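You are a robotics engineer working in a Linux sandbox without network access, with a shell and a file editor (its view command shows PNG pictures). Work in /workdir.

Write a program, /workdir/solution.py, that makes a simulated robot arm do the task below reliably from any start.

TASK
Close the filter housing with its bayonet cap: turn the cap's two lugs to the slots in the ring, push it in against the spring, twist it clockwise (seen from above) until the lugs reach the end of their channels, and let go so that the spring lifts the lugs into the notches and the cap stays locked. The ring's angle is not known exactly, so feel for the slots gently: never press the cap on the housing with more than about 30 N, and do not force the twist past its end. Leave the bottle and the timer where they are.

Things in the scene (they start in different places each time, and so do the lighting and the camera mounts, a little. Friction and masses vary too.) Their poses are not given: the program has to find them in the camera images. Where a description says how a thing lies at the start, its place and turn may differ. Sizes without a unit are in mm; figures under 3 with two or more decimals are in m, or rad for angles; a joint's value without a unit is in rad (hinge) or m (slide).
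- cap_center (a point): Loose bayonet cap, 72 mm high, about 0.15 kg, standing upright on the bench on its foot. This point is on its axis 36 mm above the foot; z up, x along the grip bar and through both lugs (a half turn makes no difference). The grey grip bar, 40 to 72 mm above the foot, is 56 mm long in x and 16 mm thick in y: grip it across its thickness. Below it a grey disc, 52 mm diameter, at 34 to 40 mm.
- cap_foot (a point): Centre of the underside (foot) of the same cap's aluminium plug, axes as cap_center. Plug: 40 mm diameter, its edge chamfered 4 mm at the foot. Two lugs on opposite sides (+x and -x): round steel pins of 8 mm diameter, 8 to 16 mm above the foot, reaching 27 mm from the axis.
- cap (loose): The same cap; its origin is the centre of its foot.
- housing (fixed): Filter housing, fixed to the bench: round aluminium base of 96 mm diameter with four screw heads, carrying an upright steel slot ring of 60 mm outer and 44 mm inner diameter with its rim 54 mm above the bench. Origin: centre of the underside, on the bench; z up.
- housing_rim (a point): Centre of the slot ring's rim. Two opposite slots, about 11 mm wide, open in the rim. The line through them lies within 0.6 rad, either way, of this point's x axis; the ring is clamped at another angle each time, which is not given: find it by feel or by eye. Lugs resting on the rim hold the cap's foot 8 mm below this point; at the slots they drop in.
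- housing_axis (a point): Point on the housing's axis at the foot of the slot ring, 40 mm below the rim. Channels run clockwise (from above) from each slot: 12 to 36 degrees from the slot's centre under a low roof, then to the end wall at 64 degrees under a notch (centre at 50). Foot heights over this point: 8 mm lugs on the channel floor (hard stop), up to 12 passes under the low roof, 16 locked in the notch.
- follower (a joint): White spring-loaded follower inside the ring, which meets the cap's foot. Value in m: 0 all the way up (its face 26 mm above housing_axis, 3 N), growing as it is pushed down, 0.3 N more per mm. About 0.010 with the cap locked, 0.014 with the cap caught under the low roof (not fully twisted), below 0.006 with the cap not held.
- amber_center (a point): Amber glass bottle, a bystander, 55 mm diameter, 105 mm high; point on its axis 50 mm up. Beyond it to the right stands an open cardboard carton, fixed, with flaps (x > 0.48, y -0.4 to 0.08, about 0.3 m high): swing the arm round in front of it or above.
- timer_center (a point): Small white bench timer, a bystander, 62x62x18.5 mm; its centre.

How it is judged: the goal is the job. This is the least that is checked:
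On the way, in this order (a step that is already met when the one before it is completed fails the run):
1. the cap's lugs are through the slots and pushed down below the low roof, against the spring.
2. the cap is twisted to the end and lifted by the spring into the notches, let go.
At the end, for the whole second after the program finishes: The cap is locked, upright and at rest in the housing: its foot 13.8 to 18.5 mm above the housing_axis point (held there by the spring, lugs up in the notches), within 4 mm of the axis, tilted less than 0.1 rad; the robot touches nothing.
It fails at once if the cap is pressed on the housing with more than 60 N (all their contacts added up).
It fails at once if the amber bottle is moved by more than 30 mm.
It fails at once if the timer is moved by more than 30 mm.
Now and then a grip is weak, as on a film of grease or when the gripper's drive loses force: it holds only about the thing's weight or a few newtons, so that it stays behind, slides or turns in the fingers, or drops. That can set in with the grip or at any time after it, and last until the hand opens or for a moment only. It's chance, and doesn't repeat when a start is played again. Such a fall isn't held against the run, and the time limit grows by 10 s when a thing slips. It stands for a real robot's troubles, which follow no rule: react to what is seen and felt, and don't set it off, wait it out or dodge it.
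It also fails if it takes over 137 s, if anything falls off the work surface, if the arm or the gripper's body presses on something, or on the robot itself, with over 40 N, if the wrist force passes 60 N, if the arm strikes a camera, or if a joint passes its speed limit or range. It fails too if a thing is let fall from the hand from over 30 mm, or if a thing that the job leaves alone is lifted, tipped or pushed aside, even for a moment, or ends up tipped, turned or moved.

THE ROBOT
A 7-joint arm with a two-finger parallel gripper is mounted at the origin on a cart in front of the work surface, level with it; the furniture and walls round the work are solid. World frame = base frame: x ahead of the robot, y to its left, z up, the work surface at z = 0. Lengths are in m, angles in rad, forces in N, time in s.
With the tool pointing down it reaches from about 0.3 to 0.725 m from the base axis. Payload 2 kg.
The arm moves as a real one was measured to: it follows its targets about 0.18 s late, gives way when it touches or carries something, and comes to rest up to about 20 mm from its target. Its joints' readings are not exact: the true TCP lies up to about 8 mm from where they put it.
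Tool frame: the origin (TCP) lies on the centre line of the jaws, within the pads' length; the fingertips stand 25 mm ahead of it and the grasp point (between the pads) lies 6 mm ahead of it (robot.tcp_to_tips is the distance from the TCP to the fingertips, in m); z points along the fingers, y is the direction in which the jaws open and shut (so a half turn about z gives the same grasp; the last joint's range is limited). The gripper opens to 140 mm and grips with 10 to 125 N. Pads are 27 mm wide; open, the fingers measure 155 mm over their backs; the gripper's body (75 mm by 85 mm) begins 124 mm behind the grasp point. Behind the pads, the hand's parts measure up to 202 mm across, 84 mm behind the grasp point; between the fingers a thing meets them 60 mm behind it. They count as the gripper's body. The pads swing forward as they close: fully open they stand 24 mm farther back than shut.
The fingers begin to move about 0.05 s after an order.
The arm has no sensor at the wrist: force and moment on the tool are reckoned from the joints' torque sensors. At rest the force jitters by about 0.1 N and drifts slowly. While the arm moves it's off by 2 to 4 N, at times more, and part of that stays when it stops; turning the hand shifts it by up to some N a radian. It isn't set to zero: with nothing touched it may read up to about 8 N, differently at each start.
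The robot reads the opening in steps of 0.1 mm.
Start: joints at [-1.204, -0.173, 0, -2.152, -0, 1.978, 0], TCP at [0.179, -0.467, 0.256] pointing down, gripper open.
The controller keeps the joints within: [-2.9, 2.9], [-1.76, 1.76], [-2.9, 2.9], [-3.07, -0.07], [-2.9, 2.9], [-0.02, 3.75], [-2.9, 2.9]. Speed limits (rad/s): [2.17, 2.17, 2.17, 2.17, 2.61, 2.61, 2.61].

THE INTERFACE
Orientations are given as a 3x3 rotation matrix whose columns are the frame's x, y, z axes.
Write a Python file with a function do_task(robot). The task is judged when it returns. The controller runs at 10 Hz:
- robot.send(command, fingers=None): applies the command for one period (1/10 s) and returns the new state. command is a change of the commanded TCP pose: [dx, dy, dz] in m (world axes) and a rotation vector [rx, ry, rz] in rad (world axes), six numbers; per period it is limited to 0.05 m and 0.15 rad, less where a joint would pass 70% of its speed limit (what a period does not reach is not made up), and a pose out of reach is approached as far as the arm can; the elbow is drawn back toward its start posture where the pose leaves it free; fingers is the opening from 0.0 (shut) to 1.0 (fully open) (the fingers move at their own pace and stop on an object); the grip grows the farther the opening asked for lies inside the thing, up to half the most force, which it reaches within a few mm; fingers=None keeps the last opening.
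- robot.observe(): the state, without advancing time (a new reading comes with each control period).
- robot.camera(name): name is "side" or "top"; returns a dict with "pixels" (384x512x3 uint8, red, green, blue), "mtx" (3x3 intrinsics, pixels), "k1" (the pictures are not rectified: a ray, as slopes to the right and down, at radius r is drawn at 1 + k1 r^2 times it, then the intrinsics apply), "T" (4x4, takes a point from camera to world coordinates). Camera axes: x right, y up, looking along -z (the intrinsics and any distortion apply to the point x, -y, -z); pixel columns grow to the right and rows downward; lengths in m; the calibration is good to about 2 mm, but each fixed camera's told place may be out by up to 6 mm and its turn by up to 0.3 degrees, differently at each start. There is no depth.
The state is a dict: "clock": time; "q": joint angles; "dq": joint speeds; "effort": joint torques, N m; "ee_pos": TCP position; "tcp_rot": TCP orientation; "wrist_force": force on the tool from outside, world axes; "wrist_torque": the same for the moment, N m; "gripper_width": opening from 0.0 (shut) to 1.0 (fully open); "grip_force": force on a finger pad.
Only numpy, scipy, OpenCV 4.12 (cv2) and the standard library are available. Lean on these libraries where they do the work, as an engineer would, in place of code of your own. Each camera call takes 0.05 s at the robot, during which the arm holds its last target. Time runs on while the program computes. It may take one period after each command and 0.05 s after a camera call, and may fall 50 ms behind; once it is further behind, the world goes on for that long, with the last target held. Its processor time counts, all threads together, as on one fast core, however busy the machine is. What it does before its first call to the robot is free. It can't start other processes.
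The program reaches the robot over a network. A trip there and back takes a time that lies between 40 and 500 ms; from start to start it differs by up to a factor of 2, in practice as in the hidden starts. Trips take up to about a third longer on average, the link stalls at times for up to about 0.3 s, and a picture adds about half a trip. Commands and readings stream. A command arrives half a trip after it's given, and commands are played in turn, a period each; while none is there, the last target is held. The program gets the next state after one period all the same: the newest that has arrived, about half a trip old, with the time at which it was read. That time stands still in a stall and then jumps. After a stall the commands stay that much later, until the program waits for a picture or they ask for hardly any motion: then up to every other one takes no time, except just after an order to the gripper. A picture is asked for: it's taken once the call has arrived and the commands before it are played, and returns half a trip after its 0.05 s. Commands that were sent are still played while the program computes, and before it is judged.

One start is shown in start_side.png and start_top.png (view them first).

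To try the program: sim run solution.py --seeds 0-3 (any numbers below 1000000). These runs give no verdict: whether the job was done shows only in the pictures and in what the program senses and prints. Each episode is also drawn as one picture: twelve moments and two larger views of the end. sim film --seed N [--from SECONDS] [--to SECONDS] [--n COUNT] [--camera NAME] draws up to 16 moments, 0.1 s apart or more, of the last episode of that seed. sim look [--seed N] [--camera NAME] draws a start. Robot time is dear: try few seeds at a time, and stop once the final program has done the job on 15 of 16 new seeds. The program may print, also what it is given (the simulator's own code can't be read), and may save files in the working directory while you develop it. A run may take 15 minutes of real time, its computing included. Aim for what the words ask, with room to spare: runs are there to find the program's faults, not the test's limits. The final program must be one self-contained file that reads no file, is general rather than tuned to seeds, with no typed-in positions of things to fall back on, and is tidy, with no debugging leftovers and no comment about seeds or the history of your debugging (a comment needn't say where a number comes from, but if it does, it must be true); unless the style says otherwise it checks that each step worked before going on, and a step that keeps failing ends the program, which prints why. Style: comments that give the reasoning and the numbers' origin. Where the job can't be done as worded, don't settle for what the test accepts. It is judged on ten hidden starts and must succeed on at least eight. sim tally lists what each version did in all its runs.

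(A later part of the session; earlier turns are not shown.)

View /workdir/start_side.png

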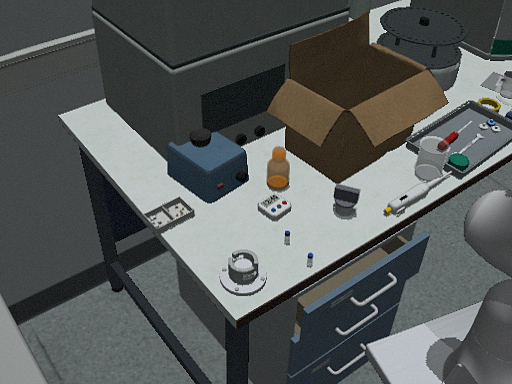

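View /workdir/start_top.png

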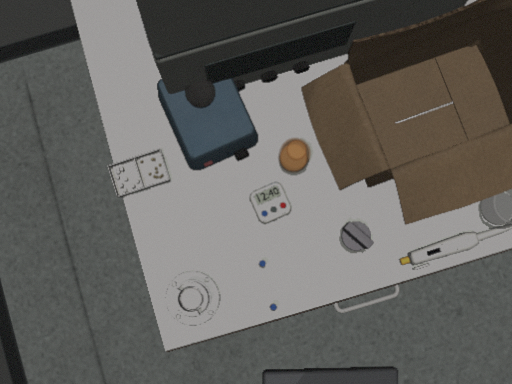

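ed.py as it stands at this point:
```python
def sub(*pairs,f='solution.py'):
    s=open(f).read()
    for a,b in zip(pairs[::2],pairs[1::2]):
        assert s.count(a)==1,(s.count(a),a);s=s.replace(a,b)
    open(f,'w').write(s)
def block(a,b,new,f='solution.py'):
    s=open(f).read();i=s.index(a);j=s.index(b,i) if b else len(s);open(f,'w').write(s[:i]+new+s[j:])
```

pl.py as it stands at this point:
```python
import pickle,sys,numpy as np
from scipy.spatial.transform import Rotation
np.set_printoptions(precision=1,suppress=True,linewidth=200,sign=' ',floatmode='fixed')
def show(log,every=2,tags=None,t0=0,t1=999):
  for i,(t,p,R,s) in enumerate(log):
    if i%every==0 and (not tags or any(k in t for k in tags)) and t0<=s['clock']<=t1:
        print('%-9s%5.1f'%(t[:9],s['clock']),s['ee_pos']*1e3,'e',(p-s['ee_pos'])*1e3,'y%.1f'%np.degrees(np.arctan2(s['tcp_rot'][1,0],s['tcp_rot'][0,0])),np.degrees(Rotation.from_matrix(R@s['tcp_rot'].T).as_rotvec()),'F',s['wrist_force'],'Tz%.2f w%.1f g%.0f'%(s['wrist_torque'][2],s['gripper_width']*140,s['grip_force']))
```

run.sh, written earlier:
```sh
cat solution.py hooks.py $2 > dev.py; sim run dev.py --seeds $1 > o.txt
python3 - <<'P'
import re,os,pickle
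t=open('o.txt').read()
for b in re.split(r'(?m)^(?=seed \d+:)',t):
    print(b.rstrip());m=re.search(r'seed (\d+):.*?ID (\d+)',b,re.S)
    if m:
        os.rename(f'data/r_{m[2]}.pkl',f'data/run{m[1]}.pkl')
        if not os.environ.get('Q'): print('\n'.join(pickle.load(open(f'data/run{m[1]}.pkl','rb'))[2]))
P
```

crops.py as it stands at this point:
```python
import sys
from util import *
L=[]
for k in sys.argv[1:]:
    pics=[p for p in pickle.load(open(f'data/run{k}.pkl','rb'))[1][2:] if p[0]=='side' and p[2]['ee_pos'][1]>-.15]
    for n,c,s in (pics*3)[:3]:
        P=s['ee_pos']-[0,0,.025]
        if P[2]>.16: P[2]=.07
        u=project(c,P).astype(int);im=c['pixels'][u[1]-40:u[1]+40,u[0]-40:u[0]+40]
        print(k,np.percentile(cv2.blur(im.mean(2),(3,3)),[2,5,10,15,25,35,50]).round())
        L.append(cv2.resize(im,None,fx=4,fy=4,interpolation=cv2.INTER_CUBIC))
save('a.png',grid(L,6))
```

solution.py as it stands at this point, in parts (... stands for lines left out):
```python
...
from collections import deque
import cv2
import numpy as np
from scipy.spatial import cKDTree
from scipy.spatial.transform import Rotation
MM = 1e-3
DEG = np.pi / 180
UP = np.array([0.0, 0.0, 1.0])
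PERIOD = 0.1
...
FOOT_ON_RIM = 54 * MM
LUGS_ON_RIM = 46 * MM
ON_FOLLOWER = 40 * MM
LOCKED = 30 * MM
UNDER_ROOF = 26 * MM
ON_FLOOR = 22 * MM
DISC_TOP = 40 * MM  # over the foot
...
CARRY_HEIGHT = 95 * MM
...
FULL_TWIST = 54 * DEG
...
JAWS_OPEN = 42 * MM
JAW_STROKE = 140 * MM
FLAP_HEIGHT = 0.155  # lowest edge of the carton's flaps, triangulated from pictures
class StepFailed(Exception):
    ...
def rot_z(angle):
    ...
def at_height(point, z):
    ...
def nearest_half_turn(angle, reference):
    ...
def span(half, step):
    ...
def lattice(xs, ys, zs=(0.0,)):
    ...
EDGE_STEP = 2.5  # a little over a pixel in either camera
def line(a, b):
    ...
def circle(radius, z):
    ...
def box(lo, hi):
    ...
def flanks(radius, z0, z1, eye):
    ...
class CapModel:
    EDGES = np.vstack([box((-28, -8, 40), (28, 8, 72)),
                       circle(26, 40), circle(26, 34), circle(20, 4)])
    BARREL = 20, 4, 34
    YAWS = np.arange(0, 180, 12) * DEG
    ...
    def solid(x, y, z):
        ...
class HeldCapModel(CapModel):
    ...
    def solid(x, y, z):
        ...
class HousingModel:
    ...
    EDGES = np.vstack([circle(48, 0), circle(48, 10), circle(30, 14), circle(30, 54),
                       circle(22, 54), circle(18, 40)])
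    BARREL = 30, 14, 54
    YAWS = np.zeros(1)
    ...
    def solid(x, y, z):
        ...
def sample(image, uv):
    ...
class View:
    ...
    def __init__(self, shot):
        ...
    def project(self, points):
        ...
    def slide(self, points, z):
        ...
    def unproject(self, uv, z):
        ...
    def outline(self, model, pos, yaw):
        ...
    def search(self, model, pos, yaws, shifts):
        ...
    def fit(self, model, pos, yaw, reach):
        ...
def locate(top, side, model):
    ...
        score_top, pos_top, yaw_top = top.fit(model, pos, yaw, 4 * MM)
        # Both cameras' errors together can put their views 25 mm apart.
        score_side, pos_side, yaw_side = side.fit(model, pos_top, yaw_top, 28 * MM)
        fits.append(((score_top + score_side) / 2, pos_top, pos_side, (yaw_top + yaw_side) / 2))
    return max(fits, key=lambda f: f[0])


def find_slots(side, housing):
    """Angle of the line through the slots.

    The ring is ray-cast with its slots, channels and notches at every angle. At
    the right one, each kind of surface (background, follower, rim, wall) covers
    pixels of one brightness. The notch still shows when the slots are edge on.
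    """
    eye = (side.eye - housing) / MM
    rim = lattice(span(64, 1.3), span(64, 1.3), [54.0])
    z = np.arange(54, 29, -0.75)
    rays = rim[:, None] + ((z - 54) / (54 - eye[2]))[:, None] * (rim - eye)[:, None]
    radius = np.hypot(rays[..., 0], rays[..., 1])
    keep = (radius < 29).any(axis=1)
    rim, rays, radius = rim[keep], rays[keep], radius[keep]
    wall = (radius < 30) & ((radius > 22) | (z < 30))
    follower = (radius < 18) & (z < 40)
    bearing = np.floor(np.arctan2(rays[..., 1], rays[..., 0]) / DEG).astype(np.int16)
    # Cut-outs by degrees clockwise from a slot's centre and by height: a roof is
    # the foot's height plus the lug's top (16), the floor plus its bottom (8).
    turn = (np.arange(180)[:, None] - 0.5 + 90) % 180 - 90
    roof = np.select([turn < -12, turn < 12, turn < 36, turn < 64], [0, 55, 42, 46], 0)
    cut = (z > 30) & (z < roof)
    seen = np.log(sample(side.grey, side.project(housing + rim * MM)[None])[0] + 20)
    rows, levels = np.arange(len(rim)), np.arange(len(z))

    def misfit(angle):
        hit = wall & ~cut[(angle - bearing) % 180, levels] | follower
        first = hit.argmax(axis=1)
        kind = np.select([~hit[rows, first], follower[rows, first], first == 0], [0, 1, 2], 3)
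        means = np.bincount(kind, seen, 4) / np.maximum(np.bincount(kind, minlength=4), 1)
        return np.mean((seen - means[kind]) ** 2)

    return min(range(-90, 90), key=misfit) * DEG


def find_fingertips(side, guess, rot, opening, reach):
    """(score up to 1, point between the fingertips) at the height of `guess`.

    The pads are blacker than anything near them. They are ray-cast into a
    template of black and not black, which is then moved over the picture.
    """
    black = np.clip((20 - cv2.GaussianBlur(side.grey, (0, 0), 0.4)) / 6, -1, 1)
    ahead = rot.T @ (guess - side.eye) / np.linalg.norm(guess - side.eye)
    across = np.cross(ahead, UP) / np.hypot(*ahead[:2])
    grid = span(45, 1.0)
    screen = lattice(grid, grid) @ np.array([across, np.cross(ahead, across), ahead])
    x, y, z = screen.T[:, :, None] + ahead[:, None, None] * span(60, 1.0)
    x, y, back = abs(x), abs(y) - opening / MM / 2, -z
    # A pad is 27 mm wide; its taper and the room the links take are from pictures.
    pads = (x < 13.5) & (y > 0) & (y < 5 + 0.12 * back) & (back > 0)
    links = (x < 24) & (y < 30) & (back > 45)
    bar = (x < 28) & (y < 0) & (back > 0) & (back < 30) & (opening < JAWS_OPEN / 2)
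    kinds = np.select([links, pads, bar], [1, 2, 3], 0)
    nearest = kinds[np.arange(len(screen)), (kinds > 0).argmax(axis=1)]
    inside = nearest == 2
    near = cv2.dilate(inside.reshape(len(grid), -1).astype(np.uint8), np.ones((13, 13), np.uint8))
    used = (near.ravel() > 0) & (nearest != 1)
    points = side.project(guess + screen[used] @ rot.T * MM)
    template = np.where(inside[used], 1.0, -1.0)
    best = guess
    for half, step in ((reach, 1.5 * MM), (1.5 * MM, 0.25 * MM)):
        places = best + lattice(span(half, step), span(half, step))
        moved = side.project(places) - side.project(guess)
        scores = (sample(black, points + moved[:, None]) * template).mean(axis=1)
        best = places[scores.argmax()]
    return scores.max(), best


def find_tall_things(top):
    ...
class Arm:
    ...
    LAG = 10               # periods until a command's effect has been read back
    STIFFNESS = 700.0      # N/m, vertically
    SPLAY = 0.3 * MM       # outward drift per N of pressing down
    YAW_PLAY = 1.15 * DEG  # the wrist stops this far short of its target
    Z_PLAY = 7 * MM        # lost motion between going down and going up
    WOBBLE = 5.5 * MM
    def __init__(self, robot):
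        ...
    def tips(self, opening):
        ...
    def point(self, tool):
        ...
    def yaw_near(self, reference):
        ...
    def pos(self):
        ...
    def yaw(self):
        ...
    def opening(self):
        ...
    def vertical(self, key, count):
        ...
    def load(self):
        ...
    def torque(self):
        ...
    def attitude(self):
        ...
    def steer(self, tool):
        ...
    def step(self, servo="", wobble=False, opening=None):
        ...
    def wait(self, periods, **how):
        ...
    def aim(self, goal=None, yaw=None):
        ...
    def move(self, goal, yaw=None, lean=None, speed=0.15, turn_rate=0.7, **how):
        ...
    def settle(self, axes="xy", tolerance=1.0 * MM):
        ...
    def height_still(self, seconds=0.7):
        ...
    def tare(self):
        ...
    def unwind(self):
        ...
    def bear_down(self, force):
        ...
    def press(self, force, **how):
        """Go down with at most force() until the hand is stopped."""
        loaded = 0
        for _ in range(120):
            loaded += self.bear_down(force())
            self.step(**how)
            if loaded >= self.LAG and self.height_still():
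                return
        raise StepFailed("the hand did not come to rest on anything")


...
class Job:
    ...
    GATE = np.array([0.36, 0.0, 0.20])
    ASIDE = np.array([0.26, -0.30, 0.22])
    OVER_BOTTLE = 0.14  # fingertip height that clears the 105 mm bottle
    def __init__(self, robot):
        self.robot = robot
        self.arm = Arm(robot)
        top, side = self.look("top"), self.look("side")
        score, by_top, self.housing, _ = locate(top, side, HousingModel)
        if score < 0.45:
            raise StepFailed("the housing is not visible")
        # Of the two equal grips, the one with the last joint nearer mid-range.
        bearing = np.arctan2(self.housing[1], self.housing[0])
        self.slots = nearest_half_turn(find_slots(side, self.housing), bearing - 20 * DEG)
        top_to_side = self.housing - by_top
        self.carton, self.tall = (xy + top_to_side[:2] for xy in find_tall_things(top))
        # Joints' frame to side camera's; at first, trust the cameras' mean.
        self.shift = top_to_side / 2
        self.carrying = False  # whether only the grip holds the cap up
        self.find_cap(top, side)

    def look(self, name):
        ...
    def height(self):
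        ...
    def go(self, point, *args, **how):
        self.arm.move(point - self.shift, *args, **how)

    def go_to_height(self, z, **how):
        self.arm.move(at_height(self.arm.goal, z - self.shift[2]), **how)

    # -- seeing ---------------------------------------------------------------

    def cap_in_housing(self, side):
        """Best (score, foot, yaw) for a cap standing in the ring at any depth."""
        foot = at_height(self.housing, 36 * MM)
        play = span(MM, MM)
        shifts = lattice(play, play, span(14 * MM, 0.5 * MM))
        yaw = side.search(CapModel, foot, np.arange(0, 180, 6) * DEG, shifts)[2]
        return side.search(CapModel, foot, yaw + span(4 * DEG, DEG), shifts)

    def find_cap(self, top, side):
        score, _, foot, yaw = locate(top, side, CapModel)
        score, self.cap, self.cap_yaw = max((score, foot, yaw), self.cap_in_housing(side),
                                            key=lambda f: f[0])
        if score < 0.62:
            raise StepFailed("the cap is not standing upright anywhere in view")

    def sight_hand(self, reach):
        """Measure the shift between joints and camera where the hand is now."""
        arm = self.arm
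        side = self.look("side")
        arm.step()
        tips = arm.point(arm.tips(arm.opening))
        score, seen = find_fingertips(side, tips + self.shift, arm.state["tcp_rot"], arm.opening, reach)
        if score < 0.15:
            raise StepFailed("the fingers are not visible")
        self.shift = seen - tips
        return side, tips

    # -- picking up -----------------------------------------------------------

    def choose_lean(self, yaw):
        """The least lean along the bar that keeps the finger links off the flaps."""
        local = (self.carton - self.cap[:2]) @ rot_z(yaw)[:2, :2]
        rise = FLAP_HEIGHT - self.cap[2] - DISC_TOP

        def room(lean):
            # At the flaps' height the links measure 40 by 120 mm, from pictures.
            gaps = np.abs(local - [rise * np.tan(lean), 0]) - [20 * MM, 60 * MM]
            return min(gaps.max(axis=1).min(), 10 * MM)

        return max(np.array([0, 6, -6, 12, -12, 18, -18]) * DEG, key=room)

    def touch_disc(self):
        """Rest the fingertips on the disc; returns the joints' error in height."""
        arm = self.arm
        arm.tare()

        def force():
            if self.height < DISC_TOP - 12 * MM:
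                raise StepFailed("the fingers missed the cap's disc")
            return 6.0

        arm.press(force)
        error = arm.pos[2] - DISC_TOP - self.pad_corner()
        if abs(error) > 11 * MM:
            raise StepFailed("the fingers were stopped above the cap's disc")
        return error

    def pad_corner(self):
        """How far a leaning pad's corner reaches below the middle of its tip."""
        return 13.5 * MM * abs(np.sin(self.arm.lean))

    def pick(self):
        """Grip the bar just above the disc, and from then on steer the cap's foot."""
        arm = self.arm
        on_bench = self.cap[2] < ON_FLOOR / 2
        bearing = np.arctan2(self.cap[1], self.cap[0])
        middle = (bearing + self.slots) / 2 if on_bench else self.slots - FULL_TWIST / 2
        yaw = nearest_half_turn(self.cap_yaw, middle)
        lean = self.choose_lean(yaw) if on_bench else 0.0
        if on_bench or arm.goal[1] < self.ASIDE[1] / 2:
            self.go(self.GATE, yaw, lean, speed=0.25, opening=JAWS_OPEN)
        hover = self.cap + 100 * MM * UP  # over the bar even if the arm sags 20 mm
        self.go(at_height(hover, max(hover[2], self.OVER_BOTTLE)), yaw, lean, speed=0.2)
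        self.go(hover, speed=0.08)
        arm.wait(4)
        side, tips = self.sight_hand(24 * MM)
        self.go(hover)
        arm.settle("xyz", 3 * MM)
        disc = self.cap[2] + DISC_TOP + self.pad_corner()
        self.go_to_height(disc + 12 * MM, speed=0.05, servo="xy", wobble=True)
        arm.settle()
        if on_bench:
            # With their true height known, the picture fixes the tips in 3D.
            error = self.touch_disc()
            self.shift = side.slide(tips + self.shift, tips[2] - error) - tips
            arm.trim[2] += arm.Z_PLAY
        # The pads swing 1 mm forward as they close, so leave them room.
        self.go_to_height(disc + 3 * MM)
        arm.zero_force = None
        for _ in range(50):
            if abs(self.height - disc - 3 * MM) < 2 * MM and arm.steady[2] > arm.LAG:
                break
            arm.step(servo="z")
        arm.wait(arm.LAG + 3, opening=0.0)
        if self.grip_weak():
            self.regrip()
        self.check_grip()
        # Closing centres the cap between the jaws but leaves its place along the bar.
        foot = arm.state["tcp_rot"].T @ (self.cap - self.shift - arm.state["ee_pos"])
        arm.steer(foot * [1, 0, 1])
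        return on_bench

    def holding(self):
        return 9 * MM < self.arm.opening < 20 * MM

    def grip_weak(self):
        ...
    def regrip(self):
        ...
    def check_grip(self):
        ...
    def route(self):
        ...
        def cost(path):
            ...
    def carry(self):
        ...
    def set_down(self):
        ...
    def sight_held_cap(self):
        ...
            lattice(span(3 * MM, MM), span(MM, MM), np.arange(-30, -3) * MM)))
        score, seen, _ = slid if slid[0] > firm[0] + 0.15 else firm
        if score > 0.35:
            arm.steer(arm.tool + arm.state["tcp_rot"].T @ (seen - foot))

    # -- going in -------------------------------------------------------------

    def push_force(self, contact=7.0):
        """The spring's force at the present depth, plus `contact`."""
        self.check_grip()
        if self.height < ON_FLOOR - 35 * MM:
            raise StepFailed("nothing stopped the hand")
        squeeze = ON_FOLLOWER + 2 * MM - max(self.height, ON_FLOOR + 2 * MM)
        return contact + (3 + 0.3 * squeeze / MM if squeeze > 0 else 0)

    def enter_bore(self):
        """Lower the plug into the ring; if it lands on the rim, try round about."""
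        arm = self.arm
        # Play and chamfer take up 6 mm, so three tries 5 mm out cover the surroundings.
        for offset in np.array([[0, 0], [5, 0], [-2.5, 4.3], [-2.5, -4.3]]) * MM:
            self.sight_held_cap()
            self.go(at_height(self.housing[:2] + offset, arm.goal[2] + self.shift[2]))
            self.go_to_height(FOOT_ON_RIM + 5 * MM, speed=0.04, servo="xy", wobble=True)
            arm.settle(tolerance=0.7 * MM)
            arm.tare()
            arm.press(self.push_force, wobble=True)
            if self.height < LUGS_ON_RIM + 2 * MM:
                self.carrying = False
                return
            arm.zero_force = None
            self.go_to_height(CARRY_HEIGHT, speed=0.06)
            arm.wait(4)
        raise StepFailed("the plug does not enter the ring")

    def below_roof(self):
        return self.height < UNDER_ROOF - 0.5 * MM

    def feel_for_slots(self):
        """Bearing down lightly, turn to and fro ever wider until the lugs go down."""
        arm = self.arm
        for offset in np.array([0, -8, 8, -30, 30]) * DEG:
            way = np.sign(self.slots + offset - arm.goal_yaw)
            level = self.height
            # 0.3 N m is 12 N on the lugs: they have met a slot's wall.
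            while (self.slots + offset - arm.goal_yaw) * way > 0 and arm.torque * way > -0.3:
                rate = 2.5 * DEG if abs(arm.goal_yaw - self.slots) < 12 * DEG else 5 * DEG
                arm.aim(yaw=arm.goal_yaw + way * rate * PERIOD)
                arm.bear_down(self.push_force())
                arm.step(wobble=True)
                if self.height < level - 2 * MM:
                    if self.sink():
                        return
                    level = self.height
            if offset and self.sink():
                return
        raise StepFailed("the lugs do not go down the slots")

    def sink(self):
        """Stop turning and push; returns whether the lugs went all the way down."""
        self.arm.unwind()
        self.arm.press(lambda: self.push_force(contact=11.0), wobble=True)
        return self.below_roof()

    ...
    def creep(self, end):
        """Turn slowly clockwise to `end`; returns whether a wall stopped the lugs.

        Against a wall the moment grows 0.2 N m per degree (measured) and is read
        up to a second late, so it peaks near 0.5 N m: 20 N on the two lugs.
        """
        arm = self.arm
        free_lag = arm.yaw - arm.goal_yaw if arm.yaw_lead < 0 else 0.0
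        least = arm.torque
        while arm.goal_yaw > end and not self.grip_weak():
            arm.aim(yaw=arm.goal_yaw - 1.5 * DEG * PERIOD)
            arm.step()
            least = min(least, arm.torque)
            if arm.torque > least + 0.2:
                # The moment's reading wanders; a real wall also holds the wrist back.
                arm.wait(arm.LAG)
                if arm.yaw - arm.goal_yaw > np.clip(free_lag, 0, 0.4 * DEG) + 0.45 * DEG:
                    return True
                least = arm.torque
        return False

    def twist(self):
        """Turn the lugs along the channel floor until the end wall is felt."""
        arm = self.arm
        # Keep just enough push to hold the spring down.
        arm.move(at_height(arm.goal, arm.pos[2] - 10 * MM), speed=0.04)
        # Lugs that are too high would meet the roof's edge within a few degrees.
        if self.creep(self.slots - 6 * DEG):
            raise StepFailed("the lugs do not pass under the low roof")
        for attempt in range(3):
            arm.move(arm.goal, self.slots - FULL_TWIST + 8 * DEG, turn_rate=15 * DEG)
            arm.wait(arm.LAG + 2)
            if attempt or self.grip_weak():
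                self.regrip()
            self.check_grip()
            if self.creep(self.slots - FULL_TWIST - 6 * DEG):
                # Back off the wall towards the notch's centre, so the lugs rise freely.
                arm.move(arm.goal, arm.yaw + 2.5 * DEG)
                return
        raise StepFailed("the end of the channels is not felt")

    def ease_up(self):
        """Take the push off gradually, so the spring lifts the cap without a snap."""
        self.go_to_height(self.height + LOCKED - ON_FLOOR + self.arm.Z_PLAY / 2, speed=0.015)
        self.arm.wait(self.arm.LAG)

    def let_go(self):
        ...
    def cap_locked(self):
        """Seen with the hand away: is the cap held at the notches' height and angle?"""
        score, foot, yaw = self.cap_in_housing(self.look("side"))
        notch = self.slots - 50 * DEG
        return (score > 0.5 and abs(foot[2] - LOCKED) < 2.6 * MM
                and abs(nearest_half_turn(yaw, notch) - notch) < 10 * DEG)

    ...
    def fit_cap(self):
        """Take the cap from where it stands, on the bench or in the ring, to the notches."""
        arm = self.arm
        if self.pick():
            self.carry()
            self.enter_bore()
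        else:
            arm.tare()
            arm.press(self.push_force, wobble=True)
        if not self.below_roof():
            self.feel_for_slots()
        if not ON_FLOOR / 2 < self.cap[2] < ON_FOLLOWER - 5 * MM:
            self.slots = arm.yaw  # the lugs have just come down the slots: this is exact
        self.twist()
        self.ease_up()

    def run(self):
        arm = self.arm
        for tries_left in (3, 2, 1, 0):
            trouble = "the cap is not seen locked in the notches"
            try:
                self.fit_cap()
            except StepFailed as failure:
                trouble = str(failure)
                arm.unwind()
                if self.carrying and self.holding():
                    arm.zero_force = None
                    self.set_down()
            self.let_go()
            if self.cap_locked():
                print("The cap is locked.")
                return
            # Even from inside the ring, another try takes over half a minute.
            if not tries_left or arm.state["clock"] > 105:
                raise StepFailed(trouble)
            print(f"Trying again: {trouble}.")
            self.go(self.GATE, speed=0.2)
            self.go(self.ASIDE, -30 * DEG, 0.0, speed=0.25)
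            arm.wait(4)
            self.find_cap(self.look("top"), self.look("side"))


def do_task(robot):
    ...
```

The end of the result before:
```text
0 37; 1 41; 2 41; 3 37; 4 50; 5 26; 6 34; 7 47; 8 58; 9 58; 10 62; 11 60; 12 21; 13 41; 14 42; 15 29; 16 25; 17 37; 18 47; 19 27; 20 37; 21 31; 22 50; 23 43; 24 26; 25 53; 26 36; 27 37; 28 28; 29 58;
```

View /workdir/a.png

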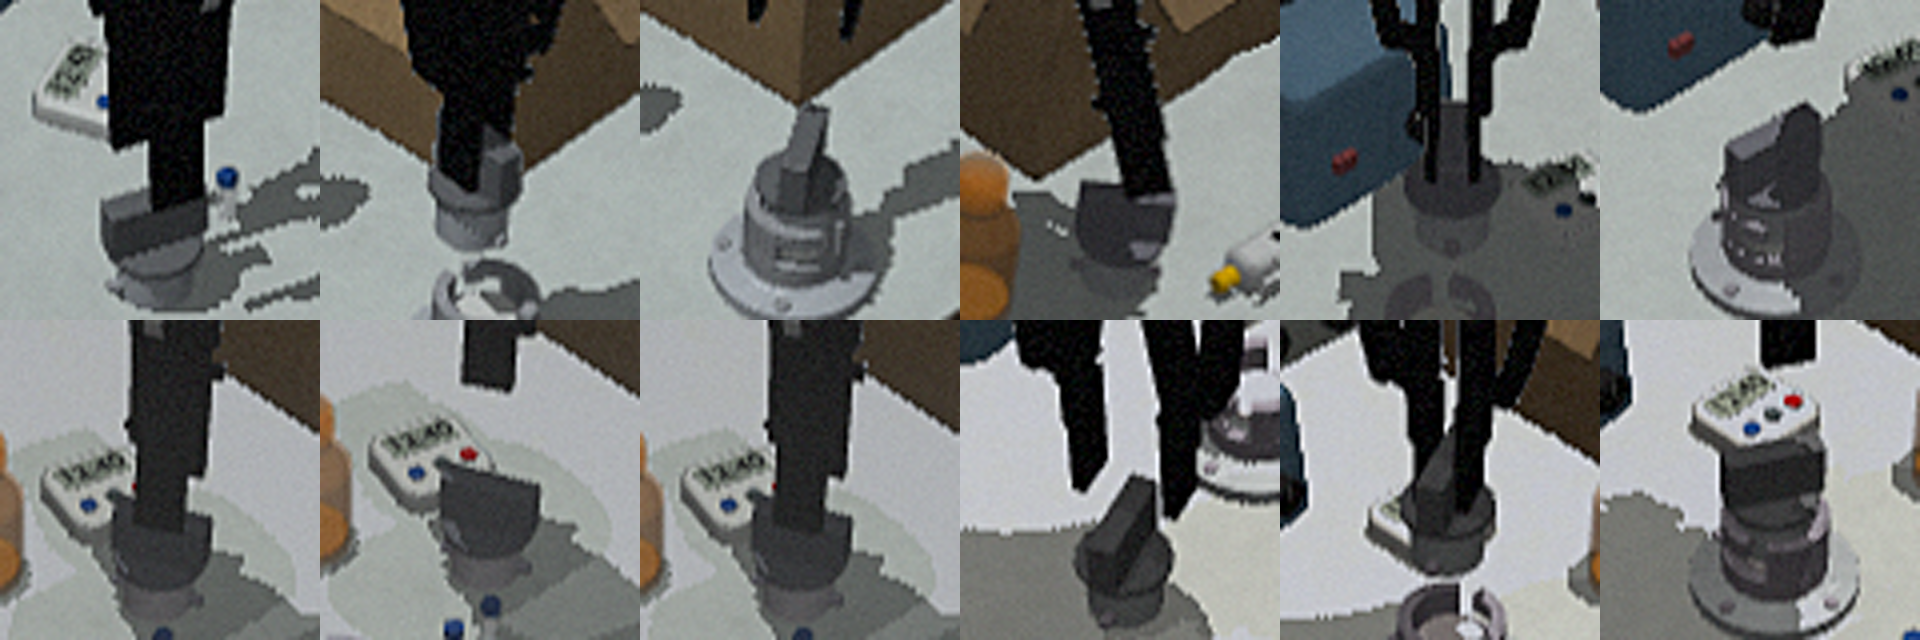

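```bash
cd /workdir; python3 - <<'E'
from ed import *
sub("    black = np.clip((20 - cv2.GaussianBlur(side.grey, (0, 0), 0.4)) / 6, -1, 1)\n",
"""    # Glare can lift the picture's black, so take its level from the hand itself.
    hand = cv2.getRectSubPix(side.grey, (50, 50), side.project(guess + 40 * MM * UP).tolist())
    level = np.percentile(cv2.blur(hand, (3, 3)), 8)
    black = np.clip((level + 12 - cv2.GaussianBlur(side.grey, (0, 0), 0.4)) / 5, -1, 1).astype(np.float32)
""",
"""        arm.step()
        tips = arm.point""","""        arm.state = self.robot.observe()  # as old as the picture: half a trip
        tips = arm.point""",
"if score < 0.15:","if score < 0.4:",
"""        loaded = 0
        for _ in range(120):
            loaded += self.bear_down(force())
""","""        loaded, applied = 0, 0.0
        for _ in range(150):
            wanted = force()
            if wanted > applied + 1:
                loaded, applied = 0, wanted  # a harder push needs time to show
            loaded += self.bear_down(wanted)
""",
"contact=7.0","contact=8.0",
"""        arm.wait(arm.LAG + 3, opening=0.0)
        if self.grip_weak():
            self.regrip()
        self.check_grip()
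        # Closing centres the cap between the jaws but leaves its place along the bar.
        foot = arm.state["tcp_rot"].T @ (self.cap - self.shift - arm.state["ee_pos"])
""","""        foot = arm.state["tcp_rot"].T @ (self.cap - self.shift - arm.state["ee_pos"])
        arm.wait(arm.LAG + 3, opening=0.0)
        if self.grip_weak():
            self.regrip()
        self.check_grip()
        # Closing centres the cap between the jaws but leaves its place along the bar.
""",
"""    def below_roof(self):
        return self.height < UNDER_ROOF - 0.5 * MM""",'''    def below_roof(self):
        """Whether the lugs are down, allowing for heights that are out by up to 4 mm."""
        return self.height < ON_FLOOR + 5 * MM''',
"""        self.go_to_height(self.height + LOCKED - ON_FLOOR + self.arm.Z_PLAY / 2, speed=0.015)
        self.arm.wait(self.arm.LAG)
""","""        floor = self.height
        self.go_to_height(floor + LOCKED - ON_FLOOR + self.arm.Z_PLAY / 2, speed=0.015)
        self.arm.wait(self.arm.LAG + 3)
        rise = self.height - floor
        if abs(rise - (LOCKED - ON_FLOOR)) > 2.5 * MM:
            raise StepFailed(f"the spring lifted the cap {rise / MM:.0f} mm instead of 8")
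""",
"""abs(foot[2] - LOCKED) < 2.6 * MM
                and abs(nearest_half_turn(yaw, notch) - notch) < 10 * DEG)""","""UNDER_ROOF + 0.75 * MM < foot[2] < LOCKED + 3 * MM
                and abs(nearest_half_turn(yaw, notch) - notch) < 9 * DEG)""")
block("        arm = self.arm\n        free_lag","    def twist",'''        arm = self.arm
        rate = 1.5 * DEG
        # What sliding friction alone holds the wrist back by, if it was turning before.
        drag = np.clip(arm.yaw - arm.goal_yaw, 0, 0.4 * DEG) if arm.yaw_lead < 0 else 0.4 * DEG
        while arm.goal_yaw > end and not self.grip_weak():
            # Two signs of a wall: the moment rises, or the wrist falls behind (0.45
            # degrees for 0.2 N m). The first wanders and a stall mimics the second.
            torques, delays = [], []
            while arm.goal_yaw > end and not self.grip_weak():
                arm.aim(yaw=arm.goal_yaw - rate * PERIOD)
                arm.step()
                torques.append(arm.torque)
                delays.append(arm.yaw + rate * arm.state["clock"])
                if (torques[-1] > min(torques) + 0.2
                        or delays[-1] > min(delays[arm.LAG + 2:], default=np.inf) + 0.45 * DEG):
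                    break
            # So stop and see: at rest, only a wall keeps the wrist from its goal.
            arm.wait(arm.LAG + 2)
            if arm.yaw - arm.goal_yaw > drag + 0.45 * DEG:
                return True
        return False

''')
sub("        # Keep just enough push","        arm.unwind()\n        # Keep just enough push")
E
cat > summ.py <<'E'
import pickle,sys,re,numpy as np
from scipy.spatial.transform import Rotation
for k in sys.argv[1:]:
    log,pics,ev=pickle.load(open(f'data/run{k}.pkl','rb'))
    g=lambda n,p:[re.search(p,e)[1] for e in ev if e.split()[1]==n]
    cr=[i for i in range(len(log)-1) if log[i][0]=='creep' and log[i+1][0]!='creep']
    wind=[round(float((-np.degrees(Rotation.from_matrix(log[i][2]@log[i][3]['tcp_rot'].T).as_rotvec()[2])-1.15)*.44),2) for i in cr]
    gf=[l[3]['grip_force'] for l in log if l[0] in('carry','enter_bore','twist','creep','ease_up')]
    print(k,'pads',g('find_fingertips',r'\((-?[\d.]{4})'),'dz',g('touch_disc',r'disc (\S+)'),'h',g('enter_bore',r' h(\S+)'),g('feel_for_slots',r' h(\S+)'),g('ease_up',r' h(\S+)'),'rel',g('enter_bore',r'rel(.*)'),'yaw',[round(np.degrees(float(x))) for x in g('find_slots',r'slots (\S+)')],g('enter_bore',r'yaw(\S+)'),g('twist',r'yaw(\S+)'),'Nm',wind,'grip>%.0f'%min(gf or [0]),'end',g('cap_in_housing',r'(\(.*\))')[-1])
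E
Q=1 bash run.sh 6-11; python3 summ.py {6..11}
```

```text

seed 6: ran (61.6 s, 2.23 s of it while the program computed)
  peaks (forces smoothed over 0.04 s; joint_speed as a share of its limit): {'wrist_N': 16.35, 'joint_speed': 0.35}
  printed:
    The cap is locked.
    ID 4386743
seed 7: ran (59.24 s, 2.31 s of it while the program computed)
  peaks (forces smoothed over 0.04 s; joint_speed as a share of its limit): {'wrist_N': 17.01, 'joint_speed': 0.28}
  printed:
    The cap is locked.
    ID 4556051
seed 8: ran (59.32 s, 2.28 s of it while the program computed)
  peaks (forces smoothed over 0.04 s; joint_speed as a share of its limit): {'wrist_N': 14.99, 'joint_speed': 0.31}
  printed:
    The cap is locked.
    ID 4297659
seed 9: ran (60.97 s, 2.22 s of it while the program computed)
  peaks (forces smoothed over 0.04 s; joint_speed as a share of its limit): {'wrist_N': 16.73, 'joint_speed': 0.29}
  printed:
    The cap is locked.
    ID 4284957
seed 10: ran (61.54 s, 2.28 s of it while the program computed)
  peaks (forces smoothed over 0.04 s; joint_speed as a share of its limit): {'wrist_N': 17.22, 'joint_speed': 0.35}
  printed:
    The cap is locked.
    ID 4435061
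seed 11: ran (56.19 s, 2.26 s of it while the program computed)
  peaks (forces smoothed over 0.04 s; joint_speed as a share of its limit): {'wrist_N': 15.73, 'joint_speed': 0.33}
  printed:
    The cap is locked.
    ID 4318123
seed 6 drawn, picture: /workdir/pics/film_43_6.png
seed 7 drawn, picture: /workdir/pics/film_43_7.png
seed 8 drawn, picture: /workdir/pics/film_43_8.png
seed 9 drawn, picture: /workdir/pics/film_43_9.png
seed 10 drawn, picture: /workdir/pics/film_43_10.png
seed 11 drawn, picture: /workdir/pics/film_43_11.png
6 run
6 pads ['0.83', '0.86'] dz ['0.0039'] h ['21.2'] [] ['29.6'] rel ['[ 3.8 -0.2]'] yaw [3] ['1.5'] ['-51.5'] Nm [0.15, 0.51] grip>64 end (0.8995, [468.3  83.4  32. ], 2.3038)
7 pads ['0.80', '0.79'] dz ['0.0029'] h ['21.9'] [] ['30.3'] rel ['[ 1.2 -0.4]'] yaw [-24] ['-23.7'] ['-79.0'] Nm [-0.01, 0.46] grip>63 end (0.7496, [375.9 318.3  30. ], 1.8326)
8 pads ['0.84', '0.77'] dz ['0.0030'] h ['22.4'] [] ['30.8'] rel ['[0.6 0.1]'] yaw [-30] ['-29.6'] ['-84.9'] Nm [0.0, 0.4] grip>63 end (0.7147, [538.7 195.   29.5], 1.6930)
9 pads ['0.58', '0.62'] dz ['0.0033'] h ['21.4'] [] ['29.8'] rel ['[2.1 0.2]'] yaw [10] ['9.4'] ['-46.3'] Nm [0.13, 0.71] grip>62 end (0.7406, [471.7  80.1  29. ], 2.3911)
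10 pads ['0.49', '0.75'] dz ['0.0038'] h ['21.7'] [] ['29.5'] rel ['[ 2.6 -0.7]'] yaw [-40] ['-39.2'] ['-94.8'] Nm [0.12, 0.59] grip>63 end (0.6787, [464.8 126.9  28. ], 1.6057)
11 pads ['0.75', '0.62'] dz ['0.0030'] h ['21.9'] [] ['30.4'] rel ['[1.6 1.3]'] yaw [48] ['48.4'] ['-7.4'] Nm [0.1, 0.38] grip>63 end (0.7171, [493.4  54.3  31.5], 3.0543)
```

View /workdir/pics/film_43_9.png

```bash
cd /workdir; python3 crops.py 8 9 10 11; python3 -c "
from pl import *
for k in (9,10):
  log,_,ev=pickle.load(open('data/run%d.pkl'%k,'rb'));print('\n'.join(ev[5:13]));show(log,3,['creep'],t0=44)"
```

View /workdir/a.png

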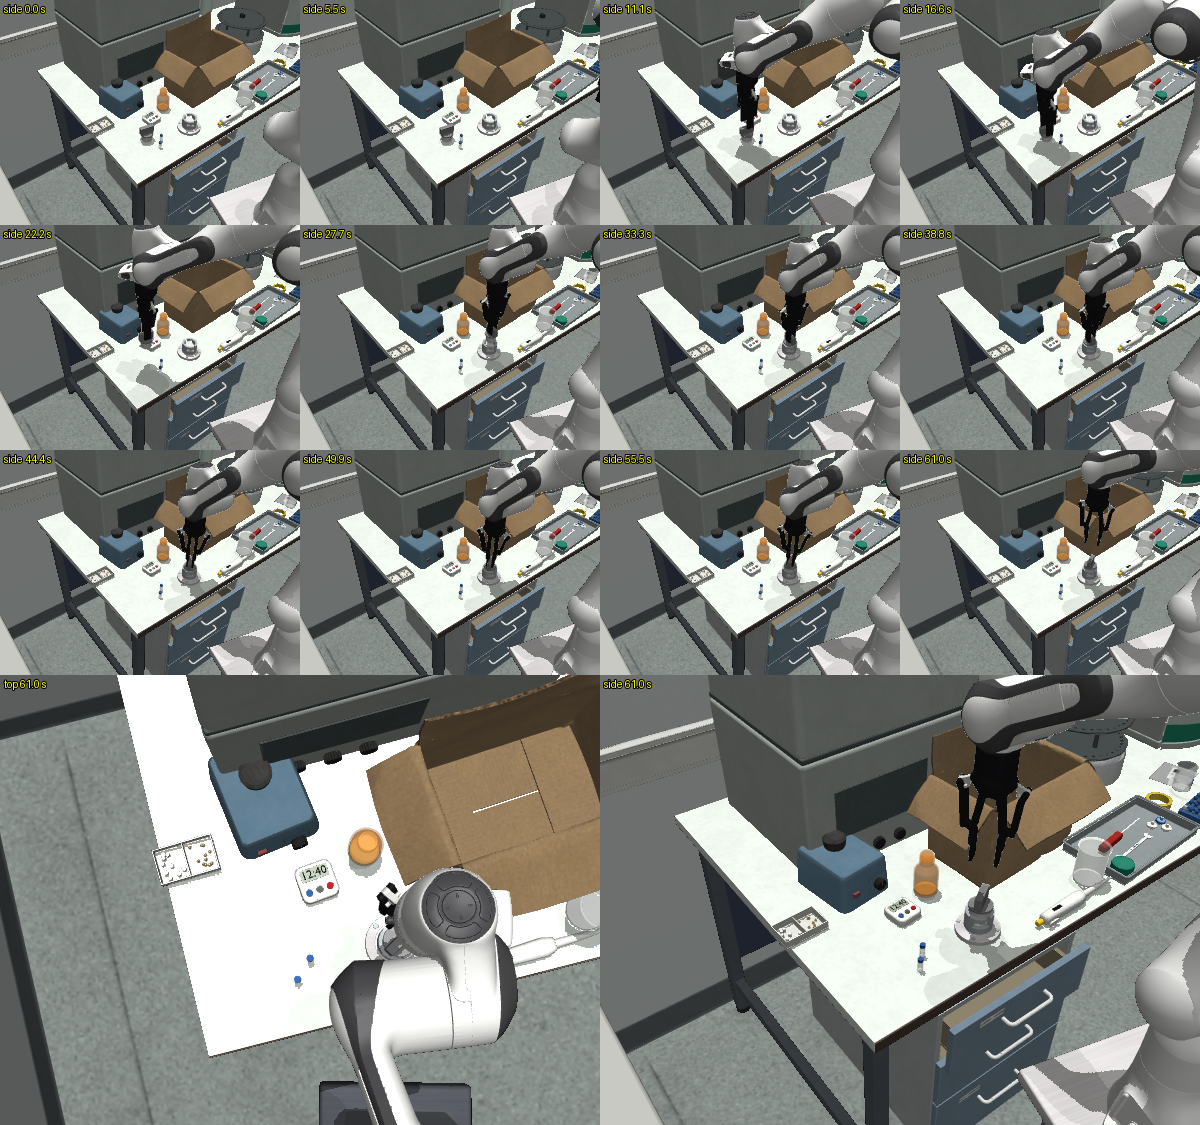

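```text
8 [ 39.  40.  42.  43.  77. 101. 116.]
8 [24. 27. 34. 48. 60. 66. 91.]
8 [ 41.  59.  61.  63.  82.  96. 112.]
9 [ 28.  30.  34.  38.  56.  66. 106.]
9 [21. 23. 26. 31. 55. 57. 71.]
9 [ 51.  55.  56.  57.  60.  85. 166.]
10 [ 38.  40.  43.  48.  67.  89. 102.]
10 [28. 31. 36. 51. 64. 67. 94.]
10 [ 40.  64.  67.  70.  87.  99. 135.]
11 [ 37.  40.  42.  46.  86. 106. 155.]
11 [13. 18. 36. 53. 56. 65. 87.]
11 [ 54.  56.  58.  64.  68.  89. 100.]
 10.6 find_fingertips (0.5812, [456.7 272.2  97.6])
 10.6 sight_hand (, [471.7 263.6  97.6]) h97.6 yaw95.4 F0.0 shift[-15.    8.6   0. ] tool[ 0.   0.  23.7] rel[-14.  191.1]
 17.2 touch_disc 0.0033 h43.3 yaw94.5 F4.1 shift[-15.    8.6   0. ] tool[ 0.   0.  23.7] rel[  1.3 186. ]
 19.6 pick True h0.5 yaw94.5 F0.0 shift[-11.8   7.3  -3.3] tool[ 2.4 -0.  68.2] rel[  6.9 187.8]
 24.8 carry  h96.0 yaw12.2 F0.0 shift[-11.8   7.3  -3.3] tool[ 2.4 -0.  68.2] rel[5.3 6.3]
 25.4 find_fingertips (0.6281, [474.9  87.9 139.2])
 25.4 sight_hand (, [486.   74.4 142.5]) h96.0 yaw9.9 F0.0 shift[-11.   13.5  -3.3] tool[ 2.4 -0.  68.2] rel[5.6 7.3]
 25.4 sight_held_cap  h96.0 yaw9.9 F0.0 shift[-11.   13.5  -3.3] tool[-1.1  0.5 68.3] rel[2.2 6.2]
creep     44.0 [ 484.9   69.3   93.2] e [ 1.3 -3.5 -5.9] y-37.1 [ 0.1  0.1 -2.3] F [-2.5  1.9  4.3] Tz0.15 w13.6 g63
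creep     44.3 [ 484.9   69.3   93.2] e [ 1.4 -3.5 -5.8] y-37.6 [ 0.1  0.1 -2.3] F [-2.2  1.7  3.8] Tz0.14 w13.6 g63
creep     44.6 [ 484.9   69.3   93.2] e [ 1.5 -3.5 -5.8] y-38.0 [ 0.1  0.1 -2.3] F [-1.9  1.9  3.8] Tz0.13 w13.6 g63
creep     44.9 [ 484.9   69.3   93.2] e [ 1.6 -3.4 -5.8] y-38.5 [ 0.1  0.1 -2.3] F [-1.2  2.2  4.2] Tz0.06 w13.6 g63
creep     45.2 [ 484.9   69.3   93.2] e [ 1.5 -3.5 -5.9] y-38.9 [ 0.1  0.1 -2.3] F [-1.7  2.0  4.5] Tz0.10 w13.6 g63
creep     45.5 [ 484.9   69.3   93.2] e [ 1.4 -3.5 -5.8] y-39.4 [ 0.1  0.1 -2.3] F [-1.0  1.7  5.0] Tz0.04 w13.6 g63
creep     45.8 [ 484.9   69.3   93.2] e [ 1.3 -3.5 -5.9] y-39.8 [ 0.1  0.1 -2.3] F [-1.3  1.2  5.6] Tz0.06 w13.6 g63
creep     46.1 [ 484.9   69.3   93.2] e [ 1.2 -3.5 -5.9] y-40.3 [ 0.1  0.1 -2.3] F [-0.8  1.1  5.5] Tz0.04 w13.6 g63
creep     46.4 [ 484.9   69.3   93.2] e [ 1.1 -3.6 -5.8] y-40.7 [ 0.1  0.1 -2.3] F [-1.4  1.5  5.6] Tz0.07 w13.6 g63
creep     46.7 [ 484.9   69.3   93.2] e [ 1.1 -3.6 -5.9] y-41.2 [ 0.1  0.1 -2.3] F [-1.4  1.3  5.5] Tz0.06 w13.6 g63
creep     47.0 [ 484.9   69.3   93.2] e [ 1.1 -3.6 -5.8] y-41.6 [ 0.1  0.1 -2.3] F [-1.7  1.4  5.4] Tz0.07 w13.6 g63
creep     47.3 [ 484.9   69.3   93.2] e [ 1.1 -3.6 -5.8] y-42.1 [ 0.1  0.1 -2.3] F [-1.0  1.7  6.0] Tz0.04 w13.6 g63
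creep     47.6 [ 484.9   69.2   93.2] e [ 1.0 -3.6 -5.9] y-42.5 [ 0.1  0.1 -2.3] F [-1.6  1.5  6.6] Tz0.07 w13.6 g63
creep     47.9 [ 484.9   69.2   93.2] e [ 0.9 -3.5 -5.8] y-42.9 [ 0.1  0.1 -2.4] F [-2.3  1.1  6.3] Tz0.12 w13.6 g63
creep     48.2 [ 484.9   69.1   93.2] e [ 0.8 -3.5 -5.9] y-43.3 [ 0.1  0.1 -2.4] F [-2.4  1.1  6.7] Tz0.10 w13.6 g63
creep     48.5 [ 484.9   69.0   93.2] e [ 0.7 -3.4 -5.8] y-43.7 [ 0.1  0.1 -2.5] F [-3.2  1.3  7.6] Tz0.14 w13.6 g63
creep     48.8 [ 484.9   68.9   93.2] e [ 0.6 -3.4 -5.9] y-44.1 [ 0.1  0.1 -2.5] F [-4.4  0.8  7.3] Tz0.23 w13.6 g63
creep     49.1 [ 484.9   68.9   93.2] e [ 0.5 -3.3 -5.8] y-44.5 [ 0.1  0.1 -2.3] F [-5.1  0.3  7.4] Tz0.27 w13.6 g64
creep     49.4 [ 484.9   68.8   93.2] e [ 0.5 -3.2 -5.8] y-44.9 [ 0.1  0.1 -1.9] F [-5.5  0.6  7.1] Tz0.34 w13.6 g64
creep     49.7 [ 484.9   68.8   93.2] e [ 0.6 -3.2 -5.8] y-45.0 [ 0.1  0.1 -1.8] F [-5.8  0.6  7.3] Tz0.39 w13.6 g64
creep     50.0 [ 484.9   68.8   93.2] e [ 0.5 -3.2 -5.8] y-44.9 [ 0.1  0.1 -1.8] F [-5.8  0.5  7.4] Tz0.39 w13.6 g64
creep     50.3 [ 484.9   68.8   93.2] e [ 0.5 -3.2 -5.8] y-44.9 [ 0.1  0.1 -2.1] F [-5.9  0.5  7.3] Tz0.38 w13.6 g64
creep     50.6 [ 484.9   68.8   93.2] e [ 0.5 -3.2 -5.8] y-44.9 [ 0.1  0.1 -2.6] F [-5.8  0.7  7.3] Tz0.39 w13.6 g64
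creep     50.9 [ 484.9   68.8   93.2] e [ 0.5 -3.2 -5.8] y-45.2 [ 0.1  0.1 -2.8] F [-6.1  0.5  7.2] Tz0.45 w13.6 g64
creep     51.2 [ 484.9   68.8   93.2] e [ 0.5 -3.2 -5.8] y-45.5 [ 0.1  0.1 -2.9] F [-6.1  0.1  7.1] Tz0.53 w13.6 g64
creep     51.5 [ 484.9   68.8   93.2] e [ 0.6 -3.2 -5.8] y-45.7 [ 0.1  0.1 -3.2] F [-6.0  0.1  7.2] Tz0.60 w13.6 g64
creep     51.8 [ 484.9   68.8   93.2] e [ 0.6 -3.2 -5.8] y-46.0 [ 0.1  0.1 -3.0] F [-6.6  0.3  7.4] Tz0.76 w13.6 g64
creep     52.1 [ 484.9   68.8   93.2] e [ 0.5 -3.3 -5.8] y-46.2 [ 0.1  0.1 -2.8] F [-6.4 -0.2  7.4] Tz0.85 w13.6 g64
creep     52.4 [ 484.9   68.8   93.2] e [ 0.5 -3.3 -5.8] y-46.3 [ 0.1  0.1 -2.8] F [-6.3 -0.2  7.7] Tz0.84 w13.6 g64
creep     52.7 [ 484.9   68.8   93.2] e [ 0.5 -3.3 -5.8] y-46.3 [ 0.1  0.1 -2.8] F [-6.3 -0.2  7.5] Tz0.84 w13.6 g64
  8.8 find_fingertips (0.4986, [458.8 389.3  94.9])
  8.8 sight_hand (, [467.1 385.3  94.9]) h94.9 yaw-77.5 F0.0 shift[-8.3  4.   0. ] tool[ 0.   0.  23.7] rel[ -5.  262.4]
 15.7 touch_disc 0.0038 h43.8 yaw-78.8 F2.1 shift[-8.3  4.   0. ] tool[ 0.   0.  23.7] rel[  4.9 265.3]
 18.1 pick True h0.6 yaw-78.9 F0.0 shift[-4.5  2.8 -3.8] tool[-2.4  0.  67.6] rel[ 10.3 267.4]
 24.1 carry  h96.0 yaw-40.1 F0.0 shift[-4.5  2.8 -3.8] tool[-2.4  0.  67.6] rel[1.9 6.3]
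 24.6 find_fingertips (0.7591, [465.8 135.3 138.5])
 24.6 sight_hand (, [473.1 128.  142.3]) h95.9 yaw-39.9 F0.0 shift[-7.3  7.3 -3.8] tool[-2.4  0.  67.6] rel[-0.8  9.3]
 24.6 sight_held_cap  h95.9 yaw-39.9 F0.0 shift[-7.3  7.3 -3.8] tool[-0.4 -0.5 67.6] rel[1.1 8.4]
creep     44.2 [ 474.1  120.1   93.6] e [ 0.4  2.4 -5.4] y-85.0 [ 0.7  0.1 -1.7] F [ 1.0  3.1  9.5] Tz-0.49 w13.6 g64
creep     44.5 [ 474.1  120.1   93.6] e [ 0.4  2.4 -5.4] y-85.1 [ 0.7  0.1 -2.1] F [ 0.9  3.1  9.3] Tz-0.47 w13.6 g64
creep     44.8 [ 474.1  120.1   93.6] e [ 0.4  2.5 -5.4] y-85.5 [ 0.7  0.1 -2.1] F [ 0.8  3.4  9.4] Tz-0.52 w13.6 g64
creep     45.1 [ 474.1  120.1   93.6] e [ 0.4  2.5 -5.4] y-85.9 [ 0.7  0.1 -2.1] F [ 1.0  4.0  8.9] Tz-0.61 w13.6 g64
creep     45.4 [ 474.1  120.1   93.5] e [ 0.5  2.5 -5.4] y-86.4 [ 0.7  0.1 -2.1] F [ 1.0  4.0  8.6] Tz-0.65 w13.6 g64
creep     45.7 [ 474.1  120.1   93.5] e [ 0.5  2.5 -5.4] y-86.8 [ 0.7  0.1 -2.1] F [ 1.1  3.9  8.5] Tz-0.61 w13.6 g64
creep     46.0 [ 474.1  120.1   93.6] e [ 0.6  2.5 -5.4] y-87.3 [ 0.7  0.1 -2.1] F [ 0.5  4.0  8.1] Tz-0.58 w13.6 g64
creep     46.3 [ 474.1  120.1   93.5] e [ 0.7  2.6 -5.4] y-87.7 [ 0.7  0.1 -2.1] F [ 0.6  3.6  8.8] Tz-0.56 w13.6 g64
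creep     46.6 [ 474.1  120.1   93.6] e [ 0.6  2.5 -5.4] y-88.2 [ 0.7  0.1 -2.1] F [ 0.9  3.7  8.2] Tz-0.59 w13.6 g64
creep     46.9 [ 474.1  120.1   93.6] e [ 0.7  2.6 -5.4] y-88.6 [ 0.7  0.1 -2.1] F [ 0.9  4.3  8.0] Tz-0.68 w13.6 g64
creep     47.2 [ 474.1  120.1   93.6] e [ 0.7  2.6 -5.4] y-89.0 [ 0.7  0.1 -2.2] F [ 1.1  4.5  7.6] Tz-0.71 w13.6 g64
creep     47.5 [ 474.1  120.1   93.6] e [ 0.8  2.6 -5.4] y-89.4 [ 0.7  0.1 -2.2] F [ 0.1  5.0  7.8] Tz-0.64 w13.6 g64
creep     47.8 [ 474.1  120.1   93.6] e [ 0.8  2.6 -5.4] y-89.8 [ 0.7  0.1 -2.3] F [-0.3  4.9  8.8] Tz-0.62 w13.6 g64
creep     48.0 [ 474.1  120.2   93.6] e [ 0.6  2.5 -5.4] y-90.2 [ 0.7  0.1 -2.4] F [-1.5  4.8  8.8] Tz-0.60 w13.6 g64
creep     48.4 [ 474.1  120.2   93.6] e [ 0.6  2.4 -5.4] y-90.6 [ 0.7  0.1 -2.3] F [-2.3  5.1  9.5] Tz-0.61 w13.6 g64
creep     48.7 [ 474.0  120.3   93.6] e [ 0.5  2.4 -5.4] y-91.0 [ 0.7  0.1 -2.4] F [-2.6  4.2  8.5] Tz-0.51 w13.6 g64
creep     49.0 [ 473.9  120.3   93.5] e [ 0.7  2.4 -5.4] y-91.5 [ 0.7  0.1 -2.4] F [-2.5  4.3  8.4] Tz-0.53 w13.6 g64
creep     49.2 [ 473.8  120.3   93.5] e [ 0.9  2.3 -5.3] y-91.9 [ 0.7  0.1 -2.5] F [-3.2  4.0  9.0] Tz-0.41 w13.6 g64
creep     49.6 [ 473.6  120.4   93.4] e [ 1.0  2.3 -5.3] y-92.3 [ 0.7  0.0 -2.0] F [-2.4  4.0  9.2] Tz-0.51 w13.6 g64
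creep     49.9 [ 473.5  120.4   93.4] e [ 1.0  2.3 -5.3] y-92.6 [ 0.7  0.0 -1.7] F [-2.0  4.4  8.9] Tz-0.59 w13.6 g64
creep     50.1 [ 473.5  120.4   93.4] e [ 1.1  2.3 -5.3] y-92.6 [ 0.7  0.0 -1.7] F [-2.0  4.5  8.7] Tz-0.61 w13.6 g64
creep     50.5 [ 473.5  120.4   93.4] e [ 1.1  2.3 -5.3] y-92.6 [ 0.7  0.0 -1.7] F [-2.1  4.5  8.6] Tz-0.59 w13.6 g64
creep     50.8 [ 473.5  120.4   93.4] e [ 1.1  2.3 -5.3] y-92.6 [ 0.7  0.0 -2.2] F [-1.9  4.6  8.8] Tz-0.62 w13.6 g64
creep     51.1 [ 473.5  120.4   93.4] e [ 1.2  2.3 -5.3] y-92.8 [ 0.7  0.0 -2.4] F [-2.4  4.5  8.5] Tz-0.57 w13.6 g64
creep     51.4 [ 473.3  120.4   93.4] e [ 1.4  2.3 -5.2] y-93.2 [ 0.7 -0.0 -2.4] F [-2.6  4.0  8.7] Tz-0.48 w13.6 g64
creep     51.7 [ 473.2  120.5   93.3] e [ 1.4  2.2 -5.2] y-93.6 [ 0.7 -0.0 -2.5] F [-2.4  4.5  9.2] Tz-0.56 w13.6 g64
creep     52.0 [ 473.2  120.5   93.3] e [ 1.4  2.2 -5.2] y-94.0 [ 0.7 -0.0 -2.6] F [-2.6  4.4  9.8] Tz-0.48 w13.6 g64
creep     52.3 [ 473.2  120.5   93.3] e [ 1.2  2.1 -5.2] y-94.3 [ 0.7 -0.0 -2.8] F [-1.7  3.9 10.2] Tz-0.47 w13.6 g64
creep     52.6 [ 473.1  120.5   93.3] e [ 1.1  2.1 -5.2] y-94.5 [ 0.7 -0.0 -2.8] F [-1.9  3.4 10.5] Tz-0.28 w13.6 g64
creep     52.9 [ 473.1  120.5   93.3] e [ 1.0  2.1 -5.2] y-94.8 [ 0.7 -0.0 -2.5] F [-1.7  3.8 10.9] Tz-0.30 w13.6 g64
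creep     53.2 [ 473.1  120.5   93.3] e [ 0.9  2.0 -5.2] y-94.8 [ 0.7 -0.0 -2.5] F [-1.7  4.0 10.9] Tz-0.32 w13.6 g64
creep     53.5 [ 473.1  120.5   93.3] e [ 0.9  2.0 -5.2] y-94.8 [ 0.7 -0.0 -2.5] F [-1.6  3.9 11.1] Tz-0.35 w13.6 g64
```

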